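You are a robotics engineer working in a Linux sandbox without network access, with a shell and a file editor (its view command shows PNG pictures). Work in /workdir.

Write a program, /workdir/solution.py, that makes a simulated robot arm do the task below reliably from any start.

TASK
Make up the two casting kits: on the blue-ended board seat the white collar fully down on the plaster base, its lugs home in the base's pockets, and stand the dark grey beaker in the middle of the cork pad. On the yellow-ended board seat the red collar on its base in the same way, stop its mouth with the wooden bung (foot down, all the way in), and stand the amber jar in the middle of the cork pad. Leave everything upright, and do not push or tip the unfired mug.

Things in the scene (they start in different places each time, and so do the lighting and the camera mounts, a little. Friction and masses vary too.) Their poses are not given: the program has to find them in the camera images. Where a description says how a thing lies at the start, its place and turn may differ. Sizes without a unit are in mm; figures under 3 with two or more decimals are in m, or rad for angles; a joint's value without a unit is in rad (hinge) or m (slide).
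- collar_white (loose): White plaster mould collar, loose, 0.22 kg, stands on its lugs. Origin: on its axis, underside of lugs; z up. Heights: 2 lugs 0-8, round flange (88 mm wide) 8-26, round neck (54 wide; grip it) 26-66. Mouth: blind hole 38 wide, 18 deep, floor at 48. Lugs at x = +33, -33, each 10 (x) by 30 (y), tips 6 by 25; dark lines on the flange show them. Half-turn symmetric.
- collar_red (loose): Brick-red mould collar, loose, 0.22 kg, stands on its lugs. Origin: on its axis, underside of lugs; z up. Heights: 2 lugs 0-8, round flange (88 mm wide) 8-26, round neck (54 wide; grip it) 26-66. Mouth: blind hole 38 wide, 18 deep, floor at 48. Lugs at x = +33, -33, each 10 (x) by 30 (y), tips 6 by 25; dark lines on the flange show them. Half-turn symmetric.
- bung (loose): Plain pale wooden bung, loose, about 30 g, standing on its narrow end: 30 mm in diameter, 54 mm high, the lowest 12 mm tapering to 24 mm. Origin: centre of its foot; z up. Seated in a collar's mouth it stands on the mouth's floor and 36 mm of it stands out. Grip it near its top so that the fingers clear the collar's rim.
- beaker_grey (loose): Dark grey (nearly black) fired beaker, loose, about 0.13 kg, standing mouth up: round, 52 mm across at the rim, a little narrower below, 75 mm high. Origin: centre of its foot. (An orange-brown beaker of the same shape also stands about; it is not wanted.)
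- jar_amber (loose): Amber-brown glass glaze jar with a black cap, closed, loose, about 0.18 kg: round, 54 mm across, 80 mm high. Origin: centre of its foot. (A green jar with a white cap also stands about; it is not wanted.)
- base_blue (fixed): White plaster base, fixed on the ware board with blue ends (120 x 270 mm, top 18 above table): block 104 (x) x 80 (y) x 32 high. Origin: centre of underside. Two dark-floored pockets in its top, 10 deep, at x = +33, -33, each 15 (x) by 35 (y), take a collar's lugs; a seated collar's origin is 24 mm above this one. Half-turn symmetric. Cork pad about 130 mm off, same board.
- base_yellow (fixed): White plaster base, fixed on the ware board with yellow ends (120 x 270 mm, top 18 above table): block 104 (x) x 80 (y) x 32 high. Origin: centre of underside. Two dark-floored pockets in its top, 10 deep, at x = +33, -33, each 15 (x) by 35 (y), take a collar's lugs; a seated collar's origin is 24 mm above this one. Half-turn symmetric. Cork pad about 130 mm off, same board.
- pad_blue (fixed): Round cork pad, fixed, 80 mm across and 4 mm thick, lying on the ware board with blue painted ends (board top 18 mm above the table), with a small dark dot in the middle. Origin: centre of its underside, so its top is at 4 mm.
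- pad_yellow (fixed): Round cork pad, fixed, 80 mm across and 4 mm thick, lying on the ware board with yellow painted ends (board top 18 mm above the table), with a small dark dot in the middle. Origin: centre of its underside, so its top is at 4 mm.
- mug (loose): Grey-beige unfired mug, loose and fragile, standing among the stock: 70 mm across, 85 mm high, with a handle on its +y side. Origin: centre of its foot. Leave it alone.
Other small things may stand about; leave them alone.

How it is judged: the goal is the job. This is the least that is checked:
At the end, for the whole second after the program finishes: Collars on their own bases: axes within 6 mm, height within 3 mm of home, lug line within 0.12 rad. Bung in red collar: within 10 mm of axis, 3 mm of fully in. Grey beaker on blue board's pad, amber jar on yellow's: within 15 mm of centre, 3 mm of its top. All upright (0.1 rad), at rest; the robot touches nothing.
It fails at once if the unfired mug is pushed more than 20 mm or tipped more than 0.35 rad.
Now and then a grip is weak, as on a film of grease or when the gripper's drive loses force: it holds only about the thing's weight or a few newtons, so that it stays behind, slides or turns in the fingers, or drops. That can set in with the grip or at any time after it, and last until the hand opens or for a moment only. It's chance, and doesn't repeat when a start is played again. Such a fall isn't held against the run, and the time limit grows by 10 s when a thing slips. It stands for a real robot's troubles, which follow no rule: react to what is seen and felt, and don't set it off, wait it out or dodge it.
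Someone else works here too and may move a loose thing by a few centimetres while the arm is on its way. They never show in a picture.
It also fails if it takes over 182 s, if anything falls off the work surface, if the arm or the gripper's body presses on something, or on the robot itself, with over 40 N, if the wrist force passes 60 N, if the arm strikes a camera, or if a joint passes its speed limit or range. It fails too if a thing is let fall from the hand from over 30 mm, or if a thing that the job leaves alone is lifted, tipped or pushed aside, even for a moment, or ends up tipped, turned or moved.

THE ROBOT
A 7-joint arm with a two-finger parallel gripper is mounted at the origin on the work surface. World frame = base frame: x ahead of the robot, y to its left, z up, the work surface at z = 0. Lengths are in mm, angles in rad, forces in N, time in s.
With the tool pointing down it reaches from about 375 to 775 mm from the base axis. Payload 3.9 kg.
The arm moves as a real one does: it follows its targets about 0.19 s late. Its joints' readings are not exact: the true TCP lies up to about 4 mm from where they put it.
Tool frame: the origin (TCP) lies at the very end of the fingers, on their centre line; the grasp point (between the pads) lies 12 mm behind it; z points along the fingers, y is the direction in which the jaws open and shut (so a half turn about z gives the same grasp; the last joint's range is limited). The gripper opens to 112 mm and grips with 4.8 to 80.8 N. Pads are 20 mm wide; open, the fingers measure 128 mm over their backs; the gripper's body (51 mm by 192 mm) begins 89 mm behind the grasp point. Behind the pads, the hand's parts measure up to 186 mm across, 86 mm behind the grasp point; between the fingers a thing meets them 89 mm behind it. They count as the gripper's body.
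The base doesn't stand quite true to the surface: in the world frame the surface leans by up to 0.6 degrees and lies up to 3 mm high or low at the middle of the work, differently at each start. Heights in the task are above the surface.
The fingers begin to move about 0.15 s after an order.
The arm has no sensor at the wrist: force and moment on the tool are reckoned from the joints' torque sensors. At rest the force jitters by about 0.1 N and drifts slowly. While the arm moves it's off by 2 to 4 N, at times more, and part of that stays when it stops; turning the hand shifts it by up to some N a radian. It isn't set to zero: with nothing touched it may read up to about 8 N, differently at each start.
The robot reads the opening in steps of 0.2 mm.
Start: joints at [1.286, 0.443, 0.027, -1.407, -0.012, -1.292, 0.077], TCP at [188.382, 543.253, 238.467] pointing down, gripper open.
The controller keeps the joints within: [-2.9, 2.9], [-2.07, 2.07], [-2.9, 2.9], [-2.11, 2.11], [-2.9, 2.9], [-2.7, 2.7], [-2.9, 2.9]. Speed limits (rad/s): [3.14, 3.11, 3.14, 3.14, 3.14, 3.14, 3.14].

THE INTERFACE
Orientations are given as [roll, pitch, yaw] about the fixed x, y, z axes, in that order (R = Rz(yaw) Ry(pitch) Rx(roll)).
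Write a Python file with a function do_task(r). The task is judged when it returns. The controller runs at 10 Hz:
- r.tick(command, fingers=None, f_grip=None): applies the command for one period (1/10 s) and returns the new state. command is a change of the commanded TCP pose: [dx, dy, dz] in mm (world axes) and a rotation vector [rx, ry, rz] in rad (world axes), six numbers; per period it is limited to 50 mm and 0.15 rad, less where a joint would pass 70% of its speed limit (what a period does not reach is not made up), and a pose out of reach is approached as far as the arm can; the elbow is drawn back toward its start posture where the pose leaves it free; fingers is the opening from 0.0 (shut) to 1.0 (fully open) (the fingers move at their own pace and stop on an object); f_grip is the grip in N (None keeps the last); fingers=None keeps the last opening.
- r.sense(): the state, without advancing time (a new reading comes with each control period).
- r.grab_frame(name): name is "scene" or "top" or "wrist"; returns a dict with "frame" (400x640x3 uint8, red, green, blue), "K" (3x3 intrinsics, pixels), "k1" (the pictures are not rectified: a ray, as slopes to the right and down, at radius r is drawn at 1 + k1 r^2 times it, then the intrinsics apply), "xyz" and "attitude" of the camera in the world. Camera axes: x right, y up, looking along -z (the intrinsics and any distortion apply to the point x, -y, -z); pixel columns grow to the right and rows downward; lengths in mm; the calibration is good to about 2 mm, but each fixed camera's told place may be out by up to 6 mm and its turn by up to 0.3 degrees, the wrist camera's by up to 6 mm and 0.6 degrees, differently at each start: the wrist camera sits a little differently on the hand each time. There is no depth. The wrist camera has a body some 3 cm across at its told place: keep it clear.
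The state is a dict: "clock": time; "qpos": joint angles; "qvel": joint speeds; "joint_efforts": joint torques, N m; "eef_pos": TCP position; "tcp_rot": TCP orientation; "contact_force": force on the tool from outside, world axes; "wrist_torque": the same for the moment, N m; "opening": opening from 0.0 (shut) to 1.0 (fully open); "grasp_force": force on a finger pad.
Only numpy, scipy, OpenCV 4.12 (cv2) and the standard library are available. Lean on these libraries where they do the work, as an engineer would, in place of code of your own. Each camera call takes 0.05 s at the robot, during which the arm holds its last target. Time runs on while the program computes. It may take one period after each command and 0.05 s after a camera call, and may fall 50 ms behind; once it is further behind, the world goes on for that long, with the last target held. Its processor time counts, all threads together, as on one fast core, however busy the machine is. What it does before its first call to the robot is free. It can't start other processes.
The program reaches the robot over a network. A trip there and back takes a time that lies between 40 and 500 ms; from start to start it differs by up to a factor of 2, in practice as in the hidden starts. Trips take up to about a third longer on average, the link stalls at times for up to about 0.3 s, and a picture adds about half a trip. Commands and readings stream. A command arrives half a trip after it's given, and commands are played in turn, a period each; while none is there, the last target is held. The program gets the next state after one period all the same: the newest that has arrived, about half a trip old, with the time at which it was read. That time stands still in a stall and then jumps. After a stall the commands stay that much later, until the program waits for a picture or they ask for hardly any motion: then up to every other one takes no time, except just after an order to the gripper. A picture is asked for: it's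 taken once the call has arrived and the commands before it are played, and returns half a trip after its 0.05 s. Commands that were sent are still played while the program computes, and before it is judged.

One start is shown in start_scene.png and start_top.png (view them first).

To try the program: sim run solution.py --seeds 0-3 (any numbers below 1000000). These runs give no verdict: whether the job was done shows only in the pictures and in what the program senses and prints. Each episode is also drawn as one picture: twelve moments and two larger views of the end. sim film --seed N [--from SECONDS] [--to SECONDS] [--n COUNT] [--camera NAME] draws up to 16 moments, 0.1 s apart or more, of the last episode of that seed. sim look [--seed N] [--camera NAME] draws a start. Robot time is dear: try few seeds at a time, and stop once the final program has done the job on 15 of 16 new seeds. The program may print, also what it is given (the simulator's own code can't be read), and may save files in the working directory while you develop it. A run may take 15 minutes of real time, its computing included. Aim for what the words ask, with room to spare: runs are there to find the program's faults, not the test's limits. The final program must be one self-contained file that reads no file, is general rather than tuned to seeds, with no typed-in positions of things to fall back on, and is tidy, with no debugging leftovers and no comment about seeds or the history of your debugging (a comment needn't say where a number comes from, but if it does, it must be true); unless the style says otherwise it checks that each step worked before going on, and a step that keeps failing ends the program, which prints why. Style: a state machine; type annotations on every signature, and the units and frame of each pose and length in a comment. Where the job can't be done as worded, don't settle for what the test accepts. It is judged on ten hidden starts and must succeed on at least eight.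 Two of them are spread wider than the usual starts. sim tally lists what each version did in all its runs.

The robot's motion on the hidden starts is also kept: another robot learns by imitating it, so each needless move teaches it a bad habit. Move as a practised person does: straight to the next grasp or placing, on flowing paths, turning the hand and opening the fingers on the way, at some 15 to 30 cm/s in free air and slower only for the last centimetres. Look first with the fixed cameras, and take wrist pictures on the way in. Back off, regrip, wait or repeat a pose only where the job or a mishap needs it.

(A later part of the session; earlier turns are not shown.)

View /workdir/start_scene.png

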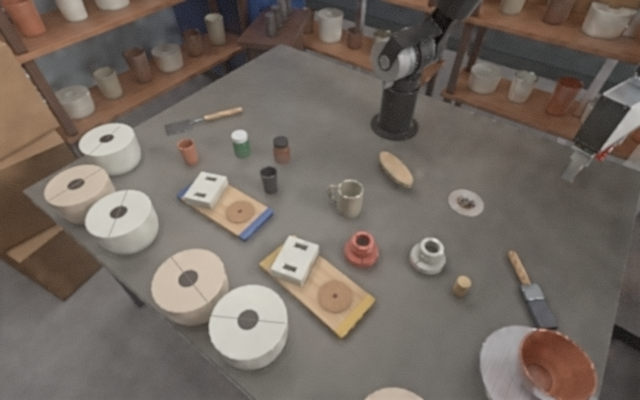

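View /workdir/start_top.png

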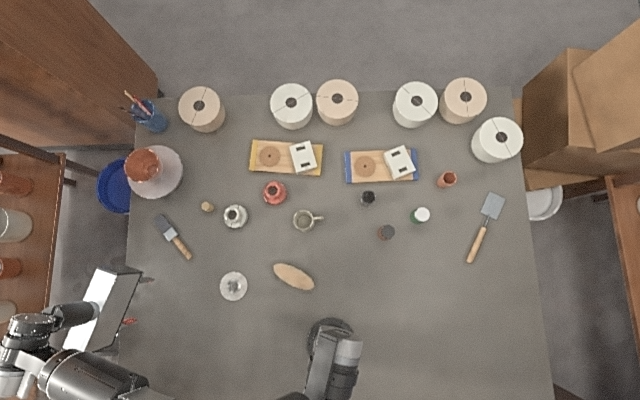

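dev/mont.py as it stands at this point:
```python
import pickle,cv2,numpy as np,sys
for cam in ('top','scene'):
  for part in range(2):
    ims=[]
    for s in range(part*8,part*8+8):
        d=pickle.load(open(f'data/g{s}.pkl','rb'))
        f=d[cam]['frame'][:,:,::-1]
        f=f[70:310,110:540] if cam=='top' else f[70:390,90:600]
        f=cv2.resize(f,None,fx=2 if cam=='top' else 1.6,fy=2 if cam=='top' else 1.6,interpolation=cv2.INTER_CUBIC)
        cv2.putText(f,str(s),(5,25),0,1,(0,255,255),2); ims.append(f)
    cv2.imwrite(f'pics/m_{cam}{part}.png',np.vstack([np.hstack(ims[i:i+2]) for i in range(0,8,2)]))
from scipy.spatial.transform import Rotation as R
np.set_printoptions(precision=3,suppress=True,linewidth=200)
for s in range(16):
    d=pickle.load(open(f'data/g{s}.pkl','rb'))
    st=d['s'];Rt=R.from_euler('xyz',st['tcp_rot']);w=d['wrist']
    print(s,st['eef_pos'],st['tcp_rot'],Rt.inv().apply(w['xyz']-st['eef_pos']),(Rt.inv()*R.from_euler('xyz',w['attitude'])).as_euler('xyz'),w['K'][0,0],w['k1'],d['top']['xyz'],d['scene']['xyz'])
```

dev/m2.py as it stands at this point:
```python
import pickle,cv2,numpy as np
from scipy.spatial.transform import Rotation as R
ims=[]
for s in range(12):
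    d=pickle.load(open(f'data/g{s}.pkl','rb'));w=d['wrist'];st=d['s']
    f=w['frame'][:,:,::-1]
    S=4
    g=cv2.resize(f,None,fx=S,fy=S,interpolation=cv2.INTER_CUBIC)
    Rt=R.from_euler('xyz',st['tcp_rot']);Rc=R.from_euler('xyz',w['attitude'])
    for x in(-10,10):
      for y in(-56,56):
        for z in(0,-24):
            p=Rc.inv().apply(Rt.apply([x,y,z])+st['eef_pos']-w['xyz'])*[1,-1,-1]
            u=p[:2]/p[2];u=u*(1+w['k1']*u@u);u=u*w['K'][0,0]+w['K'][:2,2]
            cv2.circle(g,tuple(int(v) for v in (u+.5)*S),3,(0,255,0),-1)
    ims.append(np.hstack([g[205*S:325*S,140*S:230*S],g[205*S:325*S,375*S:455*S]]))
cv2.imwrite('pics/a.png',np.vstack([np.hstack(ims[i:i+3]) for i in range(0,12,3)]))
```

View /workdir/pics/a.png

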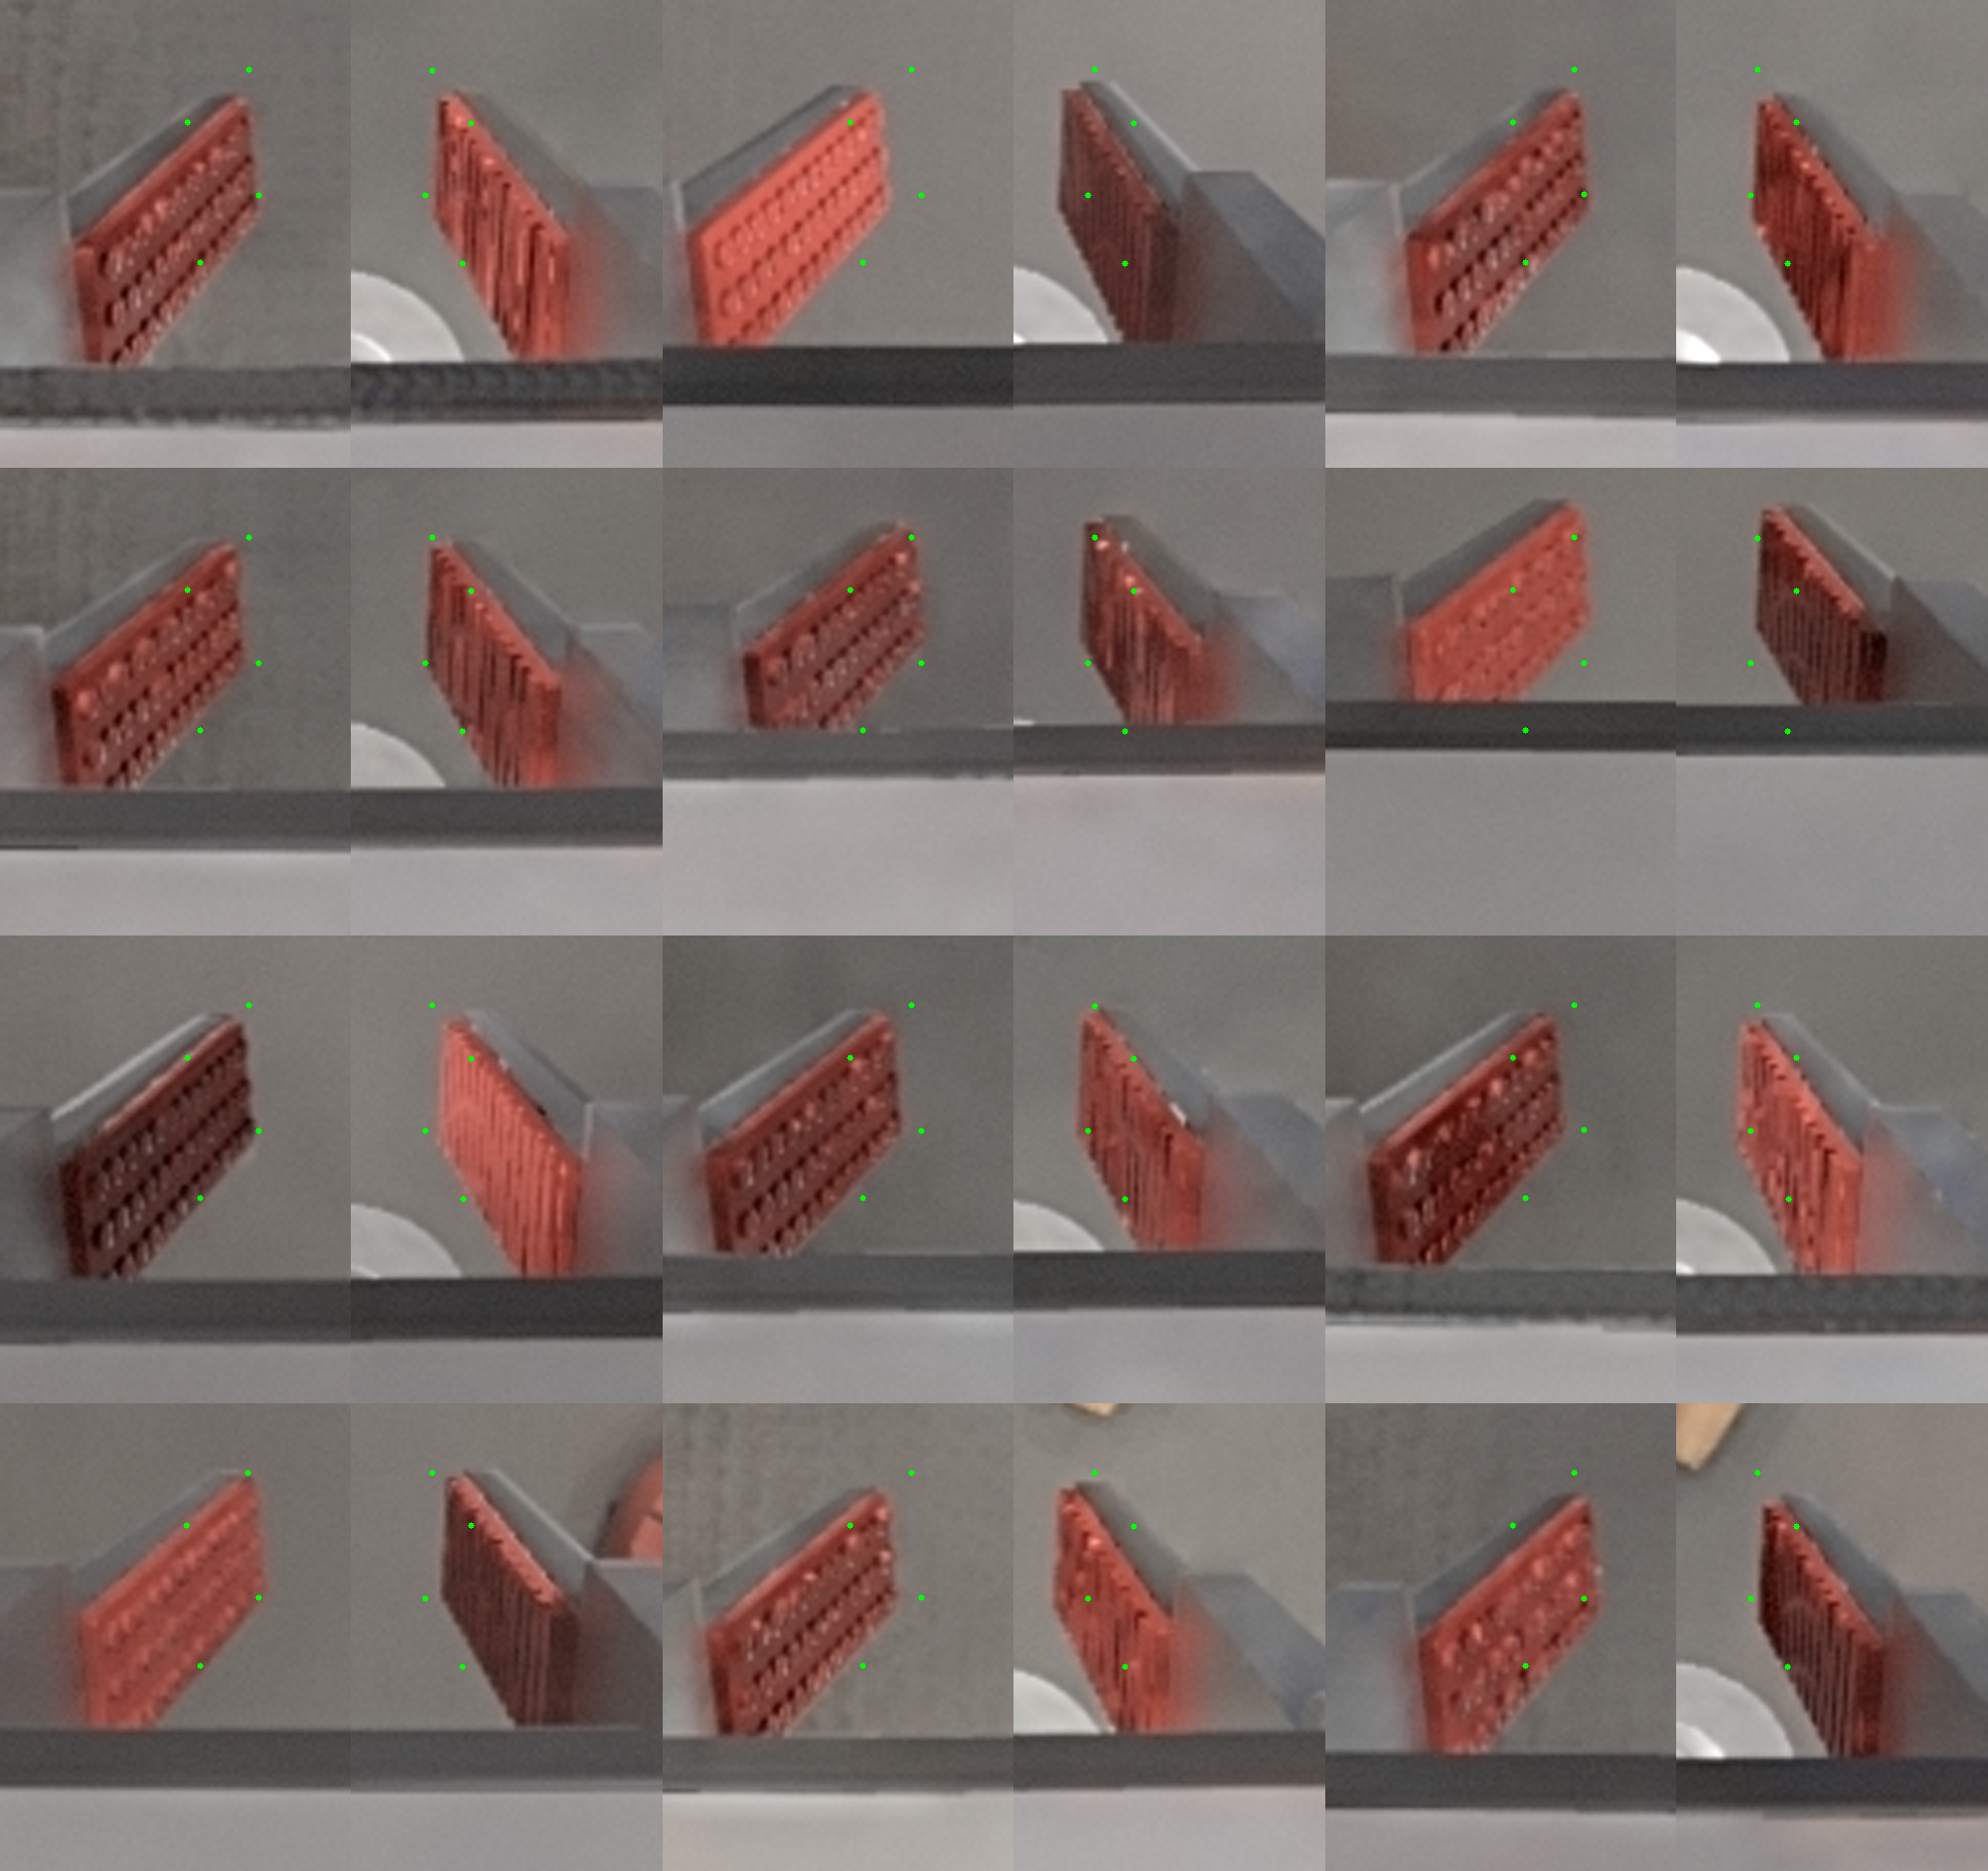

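```bash
cd /workdir; cat > dev/col.py <<'E'
import pickle,cv2,numpy as np
from scipy.spatial.transform import Rotation as R
np.set_printoptions(precision=2,suppress=True,linewidth=200)
def proj(w,P):
    p=R.from_euler('xyz',w['attitude']).inv().apply(P.reshape(-1,3)-w['xyz'])*[1,-1,-1]
    u=p[:,:2]/p[:,2:];u=u*(1+w['k1']*(u*u).sum(1,keepdims=True));return (u*w['K'][0,0]+w['K'][:2,2]).reshape(P.shape[:-1]+(2,)).astype('f4')
X,Y=np.meshgrid(np.arange(1000,100,-1.5),np.arange(700,-700,-1.5),indexing='ij')
ims=[]
for s in (0,13):
  d=pickle.load(open(f'data/g{s}.pkl','rb'));row=[]
  for c in('top','scene'):
    g=cv2.remap(d[c]['frame'],proj(d[c],np.dstack([X,Y,0*X+50])),None,cv2.INTER_CUBIC)[:,:,::-1].copy()
    for x in range(200,1000,100): cv2.putText(g,str(x),(0,int((1000-x)/1.5)),0,.5,(0,255,255))
    for y in range(-600,700,100): cv2.putText(g,'|'+str(y),(int((700-y)/1.5),595),0,.45,(0,255,255))
    row.append(g)
  ims.append(np.hstack(row))
cv2.imwrite('pics/a.png',np.vstack(ims))
E
python3 dev/col.py
```

View /workdir/pics/a.png

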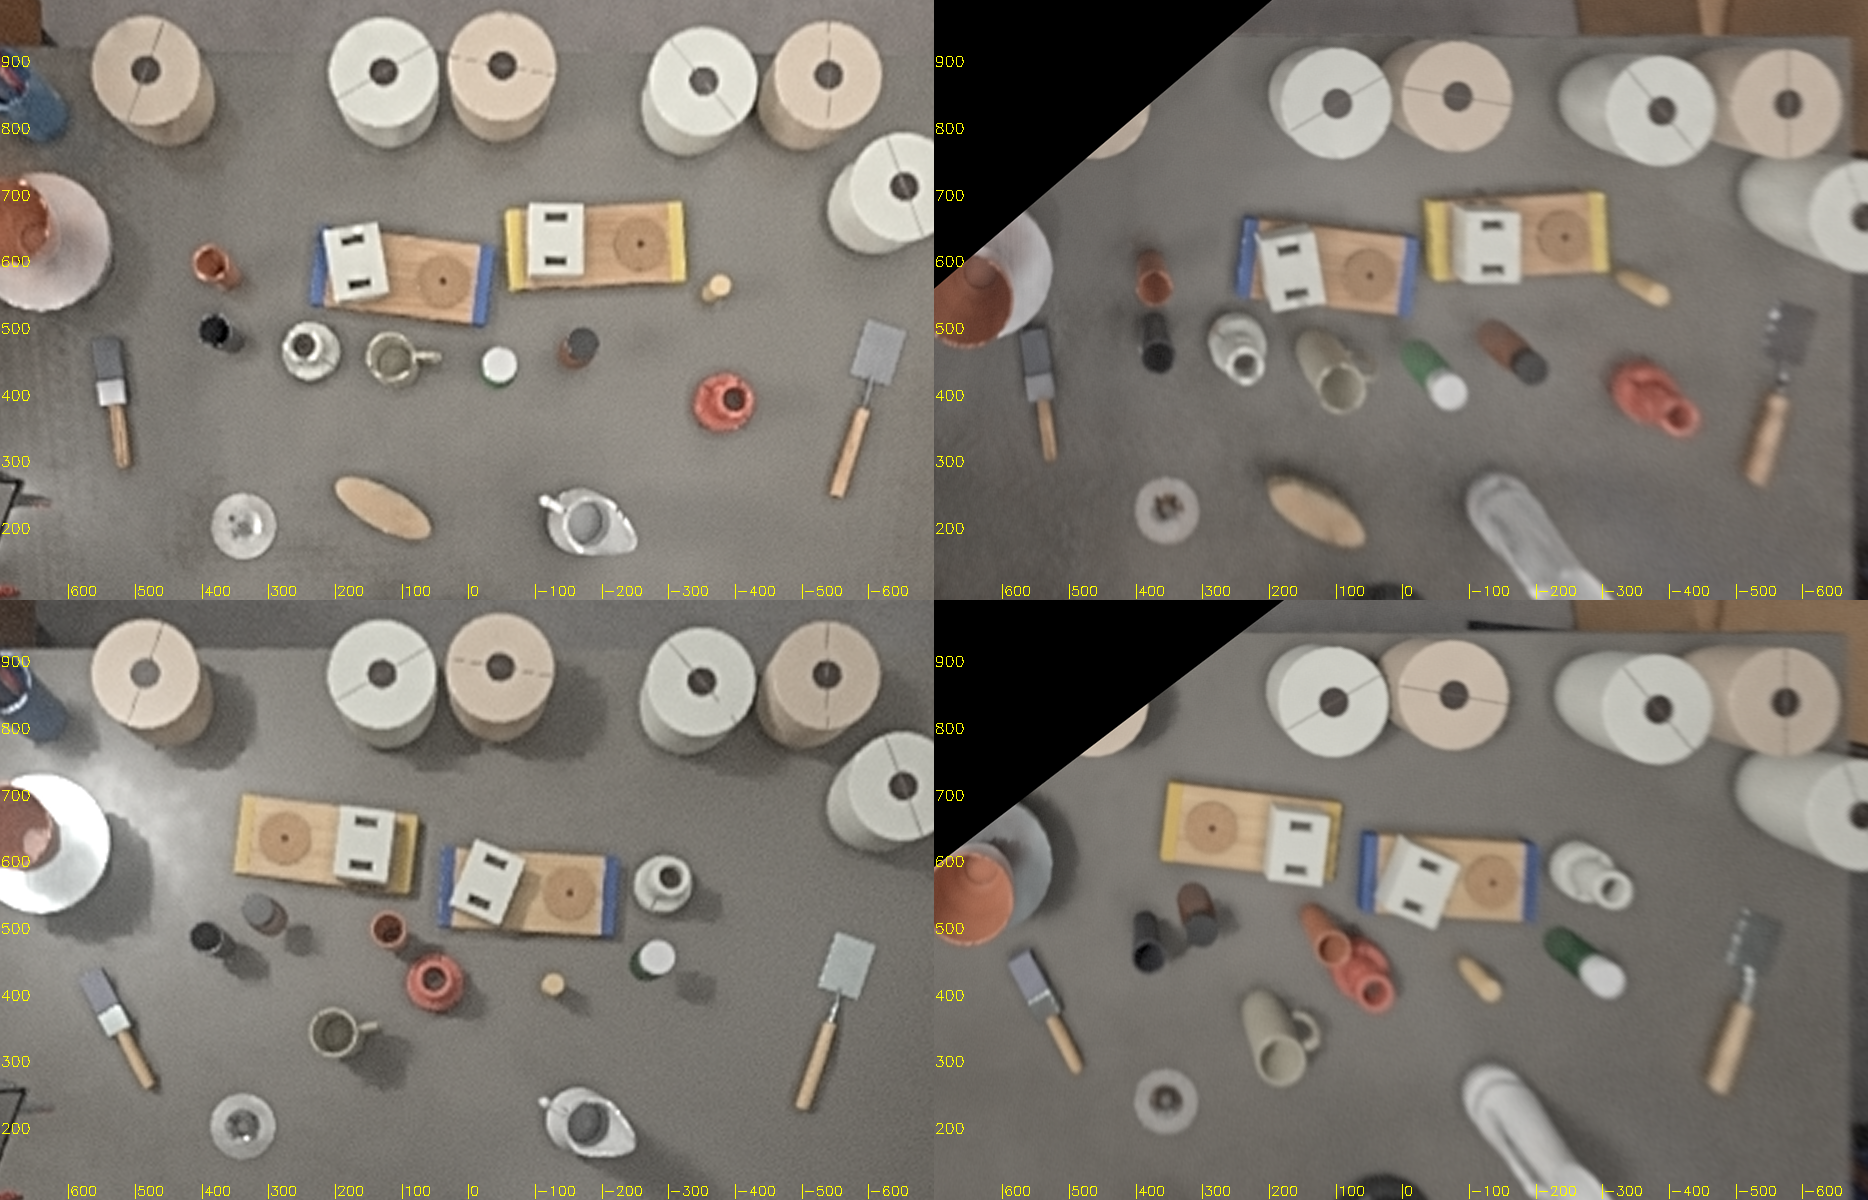

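```bash
cd /workdir; cat > dev/vis.py <<'E'
import cv2, numpy as np
from scipy.spatial.transform import Rotation
cv2.setNumThreads(1)
def ramp(v,a,b): return np.clip((v-a)/(b-a),0,1)
def band(v,a,b,c,d): return np.minimum(ramp(v,a,b),ramp(v,d,c))
class View:
    def __init__(s,shot):
        s.rgb=shot['frame'].astype('f4'); s.K=shot['K']; s.k1=shot['k1']; s.pos=np.array(shot['xyz'],float)
        s.rot=Rotation.from_euler('xyz',shot['attitude']).as_matrix()*[1,-1,-1]
        g=np.stack(np.meshgrid(np.arange(150,800,10.),np.arange(-550,550,10.),[0.]),-1).reshape(-1,1,3)
        px=s.project(g); ok=(px[...,0]>0)&(px[...,0]<639)&(px[...,1]>0)&(px[...,1]<399)
        p=px[ok].astype(int); c=s.rgb[p[:,1],p[:,0]]
        c=c[np.ptp(c,axis=1)<0.2*c.max(1)]
        s.table=np.median(c,0)
        hsv=cv2.cvtColor(cv2.GaussianBlur(s.rgb,(0,0),.6)/s.table.astype('f4'),cv2.COLOR_RGB2HSV)
        s.h=(hsv[...,0]+60)%360-60; s.s=hsv[...,1]; s.v=hsv[...,2]; s.cache={}
    def project(s,P):
        p=(P-s.pos)@s.rot; u=p[...,:2]/p[...,2:]
        u=u*(1+s.k1*(u*u).sum(-1,keepdims=True))
        return (u*s.K[0,0]+s.K[:2,2]).astype('f4')
    def paint(s,name):
        if name not in s.cache:
            h,sa,v=s.h,s.s,s.v
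            s.cache[name]={
             'red':lambda:band(h,-15,-6,8,14)*ramp(sa,.25,.42)*ramp(v,.5,.8),
             'orange':lambda:band(h,5,11,24,30)*ramp(sa,.3,.45)*ramp(v,.6,1.),
             'amber':lambda:band(h,-5,6,26,36)*ramp(sa,.1,.28)*ramp(v,1.5,1.2),
             'wood':lambda:band(h,18,25,38,44)*ramp(sa,.15,.25)*ramp(v,.8,1.15),
             'yellow':lambda:band(h,36,43,60,70)*ramp(sa,.25,.4),
             'blue':lambda:band(h,195,210,240,255)*ramp(sa,.2,.4),
             'green':lambda:band(h,90,110,160,180)*ramp(sa,.12,.3),
             'white':lambda:ramp(v,1.1,1.45)*ramp(sa,.16,.08),
             'beige':lambda:band(h,25,40,80,100)*band(sa,.04,.09,.25,.35),
             'black':lambda:ramp(v,.7,.42)*ramp(sa,.45,.3),
             'dark':lambda:ramp(v,1.0,.65),
             'cap':lambda:ramp(v,1.0,.72)*ramp(sa,.22,.12),
            }[name]().astype('f4')
        return s.cache[name]
# (paint, z, r_in, r_out, weight)
T={
'collar_white':[('white',26,30,42,1),('white',66,20,26,.5),('dark',62,0,13,.7),('white',15,58,68,-.8)],
'collar_red':[('red',26,30,42,1),('red',66,20,26,.5),('red',62,0,13,-.3),('red',15,58,68,-.5)],
'bung':[('wood',54,0,13,1),('wood',25,0,11,.6),('wood',35,32,44,-1.5)],
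'beaker_grey':[('black',75,0,23,1),('black',30,0,19,1),('black',45,44,54,-1)],
'jar_amber':[('cap',80,0,22,1),('amber',15,0,24,1.5),('black',15,0,24,-.7),('amber',80,0,20,-1)],
'beaker_orange':[('orange',75,0,24,1),('orange',30,0,19,1),('orange',45,44,54,-1),('red',30,0,30,-.5)],
'jar_green':[('white',80,0,22,1),('green',15,0,24,1.5),('white',60,42,52,-.7)],
'mug':[('beige',85,0,33,1),('beige',35,0,32,1),('beige',50,58,68,-1),('white',30,0,30,-.5)],
}
def ring(a,b,step):
    n=int(b/step)+1; r=np.hypot(*np.mgrid[-n:n+1,-n:n+1])*step
    k=np.clip((b-r)/step+.5,0,1)*(np.clip((r-a)/step+.5,0,1) if a else 1)
    return (k/k.sum()).astype('f4')
class Grid:
    def __init__(s,lo,hi,step):
        s.step=step; s.xy=np.stack(np.meshgrid(np.arange(lo[0],hi[0],step),np.arange(lo[1],hi[1],step),indexing='ij'),-1); s.maps={}
    def slice(s,view,img,z):
        k=(id(view),z)
        if k not in s.maps: s.maps[k]=view.project(np.dstack([s.xy,np.full(s.xy.shape[:2],z)]))
        return cv2.remap(img,s.maps[k],None,cv2.INTER_LINEAR)
def score(g,views,name):
    return sum(w*cv2.filter2D(sum(g.slice(v,v.paint(p),z) for v in views),-1,ring(a,b,g.step)) for p,z,a,b,w in T[name])/len(views)
E
cat > dev/t1.py <<'E'
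import sys,pickle,time;sys.path.insert(0,'dev')
from vis import *
np.set_printoptions(precision=2,suppress=True,linewidth=200)
ims=[];stats={}
for s in range(16):
    d=pickle.load(open(f'data/g{s}.pkl','rb'));t=time.process_time()
    V=[View(d['top']),View(d['scene'])];g=Grid((150,-650),(850,650),4.)
    r=np.linalg.norm(g.xy,axis=2);ok=(r>320)&(r<800)
    im=cv2.resize(d['top']['frame'][:,:,::-1],None,fx=2,fy=2);o=f'{s:2d}'
    for n in T:
        sc=np.where(ok,score(g,V,n),-1);i=np.unravel_index(sc.argmax(),sc.shape);p=g.xy[i]
        j=np.where(np.linalg.norm(g.xy-p,axis=2)>60,sc,-1);k=np.unravel_index(j.argmax(),j.shape)
        o+=f' {n[:3]}{n[-3:]} {sc[i]:.2f}/{j.max():.2f} r{r[i]:.0f}'
        u=V[0].project(np.r_[p,50])*2;cv2.putText(im,n[0]+n[-4:],tuple(u.astype(int)),0,.5,(0,255,255));cv2.circle(im,tuple(u.astype(int)),2,(0,255,0),-1)
    print(o,round(time.process_time()-t,2));ims.append(im[240:560,320:1000])
cv2.imwrite('pics/a.png',np.vstack([np.hstack(ims[i:i+3]) for i in range(0,15,3)]))
E
python3 dev/t1.py
```

View /workdir/pics/a.png

```text
 0 colite 1.38/1.24 r536 colred 0.87/0.25 r557 bunung 0.98/0.91 r676 bearey 1.37/0.28 r620 jarber 1.61/1.31 r500 beange 0.59/0.30 r699 jareen 1.20/0.60 r441 mugmug 1.33/0.97 r475 0.33
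 1 colite 1.48/1.24 r540 colred 0.68/0.24 r426 bunung 0.79/0.74 r537 bearey 1.08/0.62 r529 jarber 1.85/1.04 r515 beange 0.77/0.30 r499 jareen 1.49/0.57 r708 mugmug 1.05/0.94 r545 0.2
 2 colite 1.61/1.16 r483 colred 0.92/0.18 r714 bunung 0.83/0.79 r702 bearey 1.09/0.50 r685 jarber 1.72/1.24 r435 beange 0.82/0.36 r543 jareen 1.38/0.58 r542 mugmug 1.50/0.69 r531 0.2
 3 colite 1.67/1.18 r713 colred 0.64/0.24 r443 bunung 0.83/0.82 r523 bearey 1.54/0.42 r507 jarber 2.12/0.96 r647 beange 0.99/0.28 r592 jareen 1.34/0.58 r323 mugmug 1.13/0.72 r522 0.21
 4 colite 1.68/1.13 r426 colred 0.71/0.17 r618 bunung 0.80/0.79 r582 bearey 1.48/0.24 r471 jarber 1.77/1.07 r465 beange 0.91/0.30 r533 jareen 1.78/0.70 r719 mugmug 1.13/0.67 r417 0.21
 5 colite 1.64/1.29 r422 colred 0.74/0.23 r524 bunung 0.79/0.78 r596 bearey 1.22/0.60 r571 jarber 1.24/1.06 r618 beange 0.80/0.43 r695 jareen 1.15/0.60 r495 mugmug 1.08/0.96 r517 0.2
 6 colite 1.66/1.15 r534 colred 0.65/0.16 r692 bunung 0.75/0.68 r667 bearey 1.42/0.49 r689 jarber 1.63/1.02 r461 beange 0.61/0.20 r440 jareen 0.99/0.58 r734 mugmug 1.05/0.62 r322 0.21
 7 colite 1.62/1.21 r584 colred 0.79/0.18 r598 bunung 1.01/0.96 r654 bearey 1.65/0.43 r694 jarber 1.90/1.25 r475 beange 0.67/0.30 r402 jareen 1.70/0.61 r703 mugmug 1.15/0.68 r325 0.21
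 8 colite 1.56/1.23 r684 colred 0.65/0.23 r512 bunung 0.78/0.73 r715 bearey 1.50/0.40 r448 jarber 1.61/1.37 r443 beange 0.96/0.25 r737 jareen 1.43/0.58 r468 mugmug 1.41/0.87 r555 0.21
 9 colite 1.50/1.23 r607 colred 0.74/0.21 r532 bunung 0.83/0.82 r634 bearey 1.21/0.50 r493 jarber 2.09/0.88 r712 beange 0.70/0.34 r512 jareen 1.22/0.62 r451 mugmug 1.20/0.76 r450 0.2
10 colite 1.57/1.22 r654 colred 0.60/0.17 r430 bunung 0.86/0.75 r720 bearey 1.46/0.38 r445 jarber 1.53/1.18 r541 beange 0.63/0.25 r548 jareen 1.14/0.60 r475 mugmug 1.00/0.69 r518 0.21
11 colite 1.56/1.28 r697 colred 0.65/0.27 r471 bunung 0.76/0.73 r683 bearey 1.39/0.41 r519 jarber 1.65/1.13 r525 beange 0.79/0.52 r722 jareen 1.62/0.60 r565 mugmug 1.18/0.72 r453 0.2
12 colite 1.51/1.21 r426 colred 0.82/0.20 r605 bunung 0.75/0.72 r655 bearey 1.11/0.63 r699 jarber 1.74/0.93 r526 beange 0.69/0.28 r743 jareen 1.28/0.61 r494 mugmug 1.06/0.87 r493 0.2
13 colite 1.62/1.15 r654 colred 0.70/0.22 r437 bunung 0.78/0.77 r444 bearey 1.10/0.29 r616 jarber 0.95/0.89 r603 beange 0.71/0.44 r511 jareen 1.42/0.59 r534 mugmug 1.01/0.88 r404 0.2
14 colite 1.61/1.22 r601 colred 0.65/0.21 r438 bunung 0.75/0.69 r670 bearey 1.09/0.73 r497 jarber 1.84/0.97 r622 beange 0.36/0.25 r461 jareen 1.01/0.61 r508 mugmug 0.80/0.79 r708 0.2
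15 colite 1.39/1.26 r549 colred 0.65/0.19 r475 bunung 0.80/0.70 r650 bearey 1.07/0.63 r561 jarber 1.63/0.77 r681 beange 0.56/0.34 r705 jareen 1.17/0.60 r437 mugmug 1.02/0.90 r632 0.2
```

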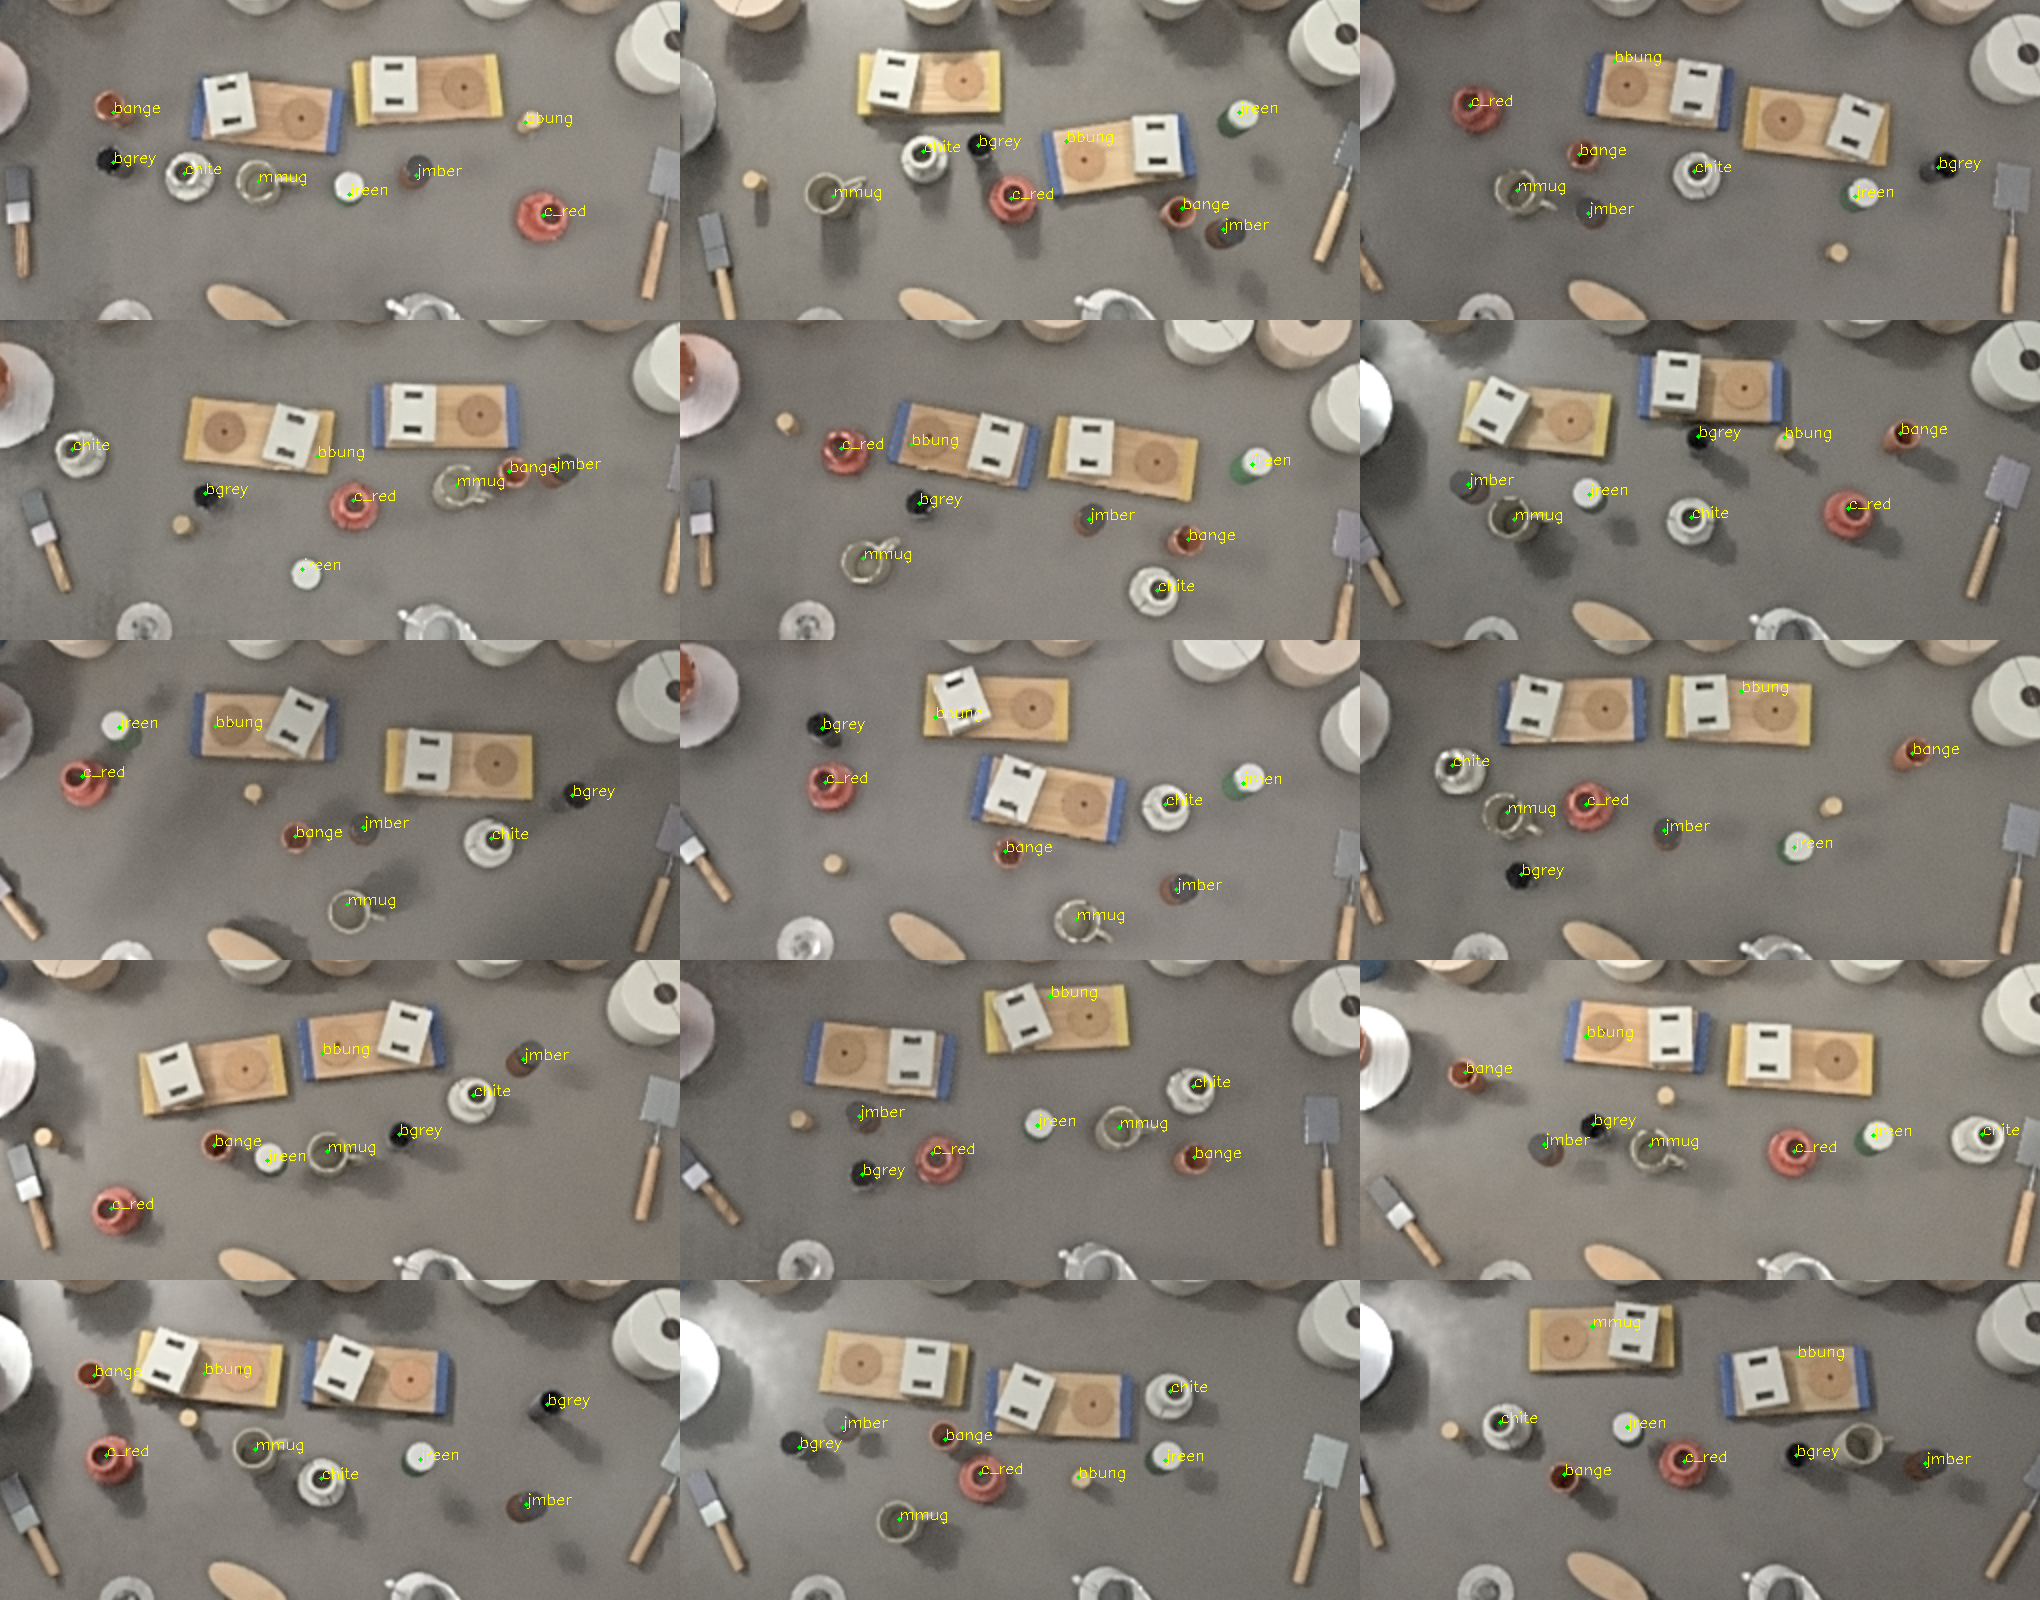

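```bash
cd /workdir; cat >> dev/vis.py <<'E'
def rot2(a): return np.array([[np.cos(a),-np.sin(a)],[np.sin(a),np.cos(a)]])
def box(cx,hx,hy,yaw,step,n,cy=0):
    p=np.stack(np.mgrid[-n:n+1,-n:n+1],-1)*step@rot2(yaw)
    k=np.clip((hx-abs(abs(p[...,0])-cx))/step+.5,0,1)*np.clip((hy-abs(abs(p[...,1])-cy))/step+.5,0,1)
    return (k/k.sum()).astype('f4')
def find_board(V,col):
    g=Grid((250,-650),(850,650),6.)
    ends=sum(g.slice(v,v.paint(col),18) for v in V)/len(V); wood=sum(g.slice(v,v.paint('wood'),18) for v in V)/len(V)
    best=(-9,)
    for a in np.arange(-np.pi/2,np.pi/2,np.pi/36):
        e=box(0,60,10,a,6.,26,125)
        sc=cv2.filter2D(ends,-1,e)+cv2.filter2D(wood,-1,box(0,60,115,a,6.,26))
        i=np.unravel_index(sc.argmax(),sc.shape)
        if sc[i]>best[0]: best=(sc[i],g.xy[i],a)
    return best
def find_base(V,c):
    g=Grid(c-170,c+170,2.5)
    w=sum(g.slice(v,v.paint('white'),50) for v in V)/len(V);best=(-9,)
    for a in np.arange(-np.pi/2,np.pi/2,np.pi/36):
        sc=cv2.filter2D(w,-1,box(0,52,40,a,2.5,27)*1.4-box(33,7,17,a,2.5,27))
        sc[np.linalg.norm(g.xy-c,axis=2)>100]=-9
        i=np.unravel_index(sc.argmax(),sc.shape)
        if sc[i]>best[0]: best=(sc[i],g.xy[i],a)
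    return best
def find_pad(V,c):
    g=Grid(c-90,c+90,2.)
    v=sum(g.slice(v,v.v,22) for v in V)/len(V)
    sc=cv2.filter2D(v,-1,ring(42,48,2.))-cv2.filter2D(v,-1,ring(30,38,2.))+cv2.filter2D(v,-1,ring(8,14,2.))-cv2.filter2D(v,-1,ring(0,4,2.))
    sc[np.linalg.norm(g.xy-c,axis=2)>25]=-9
    i=np.unravel_index(sc.argmax(),sc.shape);return sc[i],g.xy[i]
E
cat > dev/t2.py <<'E'
import sys,pickle,time;sys.path.insert(0,'dev')
from vis import *
np.set_printoptions(precision=2,suppress=True,linewidth=200)
for s in range(16):
    d=pickle.load(open(f'data/g{s}.pkl','rb'));t=time.process_time()
    V=[View(d['top']),View(d['scene'])]
    for col in('blue','yellow'):
        a,c,y=find_board(V,col);b,p,yy=find_base(V,c);e,q=find_pad(V,2*c-p)
        print(s,col,f'{a:.2f}',c,f'{y:.2f} base {b:.2f}',(p-c)@rot2(y),f'{yy:.2f} pad {e:.2f}',(q-c)@rot2(y),round(time.process_time()-t,2),V[0].table,V[1].table)
E
python3 dev/t2.py
```

```text
0 blue 1.08 [586. 100.] -0.09 base 0.59 [14.26 66.5 ] 0.17 pad 0.26 [  5.49 -62.76] 0.3 [137. 132. 125.] [117. 112. 107.]
0 yellow 1.10 [ 640. -200.] 0.09 base 0.66 [ 3.39 67.46] -0.00 pad 0.27 [ -3.39 -67.46] 0.46 [137. 132. 125.] [117. 112. 107.]
1 blue 1.03 [ 520. -200.] 0.09 base 0.62 [ -8.37 -67.03] -0.00 pad 0.23 [-16.06  63.14] 0.18 [139. 134. 126.] [121. 115. 109.]
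1 yellow 0.91 [670. 142.] -0.00 base 0.64 [-2.5 67.5] -0.17 pad 0.22 [  0.5 -65.5] 0.34 [139. 134. 126.] [121. 115. 109.]
2 blue 0.97 [646.  52.] -0.09 base 0.80 [ -4.08 -68.11] -0.17 pad 0.34 [ 0.79 59.8 ] 0.18 [117. 113. 107.] [123. 116. 109.]
2 yellow 0.75 [ 586. -248.] -0.09 base 0.72 [ -6.79 -65.84] -0.26 pad 0.33 [ 1.33 59.34] 0.33 [117. 113. 107.] [123. 116. 109.]
3 blue 1.08 [ 616. -200.] -0.00 base 0.91 [-2.5 65. ] -0.00 pad 0.30 [  2.5 -65. ] 0.17 [134. 131. 123.] [127. 120. 112.]
3 yellow 0.79 [574. 148.] -0.09 base 0.95 [ -4.73 -60.64] -0.26 pad 0.49 [-5.75 65.75] 0.33 [134. 131. 123.] [127. 120. 112.]
4 blue 1.02 [574. 100.] -0.09 base 1.00 [ -4.51 -63.13] -0.17 pad 0.36 [-3.8  66.42] 0.17 [132. 127. 119.] [122. 115. 108.]
4 yellow 1.04 [ 574. -206.] -0.09 base 0.97 [-1.12 70.17] -0.00 pad 0.35 [  0.42 -62.2 ] 0.33 [132. 127. 119.] [122. 115. 108.]
5 blue 1.21 [676. -56.] -0.09 base 0.90 [ 1.59 67.9 ] -0.09 pad 0.33 [  3.87 -61.4 ] 0.18 [118. 115. 109.] [112. 106. 100.]
5 yellow 0.97 [622. 274.] -0.09 base 1.01 [-0.68 65.19] -0.44 pad 0.49 [ -3.3  -65.54] 0.33 [118. 115. 109.] [112. 106. 100.]
6 blue 0.77 [658. 112.] -0.00 base 1.00 [ -2.5 -65. ] -0.44 pad 0.45 [-3.5 61. ] 0.17 [120. 116. 109.] [125. 118. 111.]
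6 yellow 1.04 [ 586. -254.] -0.00 base 0.97 [-0. 60.] -0.09 pad 0.38 [ -2. -72.] 0.33 [120. 116. 109.] [125. 118. 111.]
7 blue 1.10 [514. -56.] -0.09 base 0.97 [-2.74 59.99] -0.26 pad 0.36 [  1.44 -68.13] 0.17 [134.5 130.  124. ] [119. 112. 106.]
7 yellow 1.13 [682.  58.] 0.09 base 1.00 [ 0.68 65.19] 0.44 pad 0.44 [ -5.02 -68.82] 0.33 [134.5 130.  124. ] [119. 112. 106.]
8 blue 0.93 [676. 208.] 0.09 base 0.94 [ 0.47 62.7 ] -0.17 pad 0.46 [ -4.63 -64.34] 0.18 [121. 117. 110.] [123. 118. 111.]
8 yellow 1.03 [ 682. -110.] -0.00 base 0.91 [ 5. 65.] 0.09 pad 0.46 [  3. -69.] 0.33 [121. 117. 110.] [123. 118. 111.]
9 blue 1.00 [664. -92.] 0.09 base 0.80 [ -0.25 -60.21] -0.35 pad 0.26 [ 0.6  64.19] 0.17 [136. 130. 121.] [132. 125. 119.]
9 yellow 1.03 [616. 214.] 0.09 base 0.87 [-4.3  65.62] 0.26 pad 0.28 [ -5.67 -64.75] 0.33 [136. 130. 121.] [132. 125. 119.]
10 blue 0.99 [598. 232.] -0.09 base 0.94 [  0.47 -62.7 ] -0.00 pad 0.41 [ 1.18 66.86] 0.17 [118. 114. 108.] [123. 117. 110.]
10 yellow 0.93 [688. -98.] 0.09 base 0.89 [-4.3  65.62] 0.44 pad 0.37 [ -3.67 -64.93] 0.33 [118. 114. 108.] [123. 117. 110.]
11 blue 1.06 [676. 112.] -0.09 base 0.84 [ -6.57 -68.33] -0.00 pad 0.41 [-0.7  59.67] 0.17 [140. 135. 125.] [128. 119. 113.]
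11 yellow 1.13 [ 622. -206.] -0.09 base 0.86 [-0.9  67.68] -0.09 pad 0.42 [  0.9  -67.68] 0.33 [140. 135. 125.] [128. 119. 113.]
12 blue 0.97 [634. -98.] -0.09 base 0.95 [-2.96 62.48] -0.44 pad 0.25 [ -6.83 -65.34] 0.18 [128. 124. 118.] [112. 107. 101.]
12 yellow 1.06 [640. 220.] -0.09 base 0.92 [ 1.81 65.41] -0.35 pad 0.34 [  2.   -63.07] 0.33 [128. 124. 118.] [112. 107. 101.]
13 blue 1.03 [568. -92.] -0.09 base 0.89 [ 2.02 62.92] -0.35 pad 0.29 [  2.31 -66.55] 0.17 [124. 120. 114.] [116. 112. 106.]
13 yellow 0.84 [640. 220.] -0.09 base 0.89 [ -1.81 -65.41] -0.09 pad 0.40 [ 2.33 59.43] 0.33 [124. 120. 114.] [116. 112. 106.]
14 blue 1.02 [ 604. -206.] 0.09 base 0.93 [ 1.12 70.17] 0.17 pad 0.31 [  1.4  -64.37] 0.17 [118. 114. 108.] [125. 118. 110.]
14 yellow 0.85 [682. 160.] 0.09 base 1.01 [ -5.23 -59.77] -0.09 pad 0.40 [-2.22 66.45] 0.33 [118. 114. 108.] [125. 118. 110.]
15 blue 0.65 [598. 202.] -0.09 base 0.93 [ -4.08 -68.11] -0.09 pad 0.43 [-3.54 63.43] 0.17 [137. 132. 124.] [119. 113. 108.]
15 yellow 0.96 [ 658. -170.] -0.00 base 0.89 [-0.  57.5] 0.35 pad 0.35 [ -4.  -67.5] 0.32 [137. 132. 124.] [119. 113. 108.]
```

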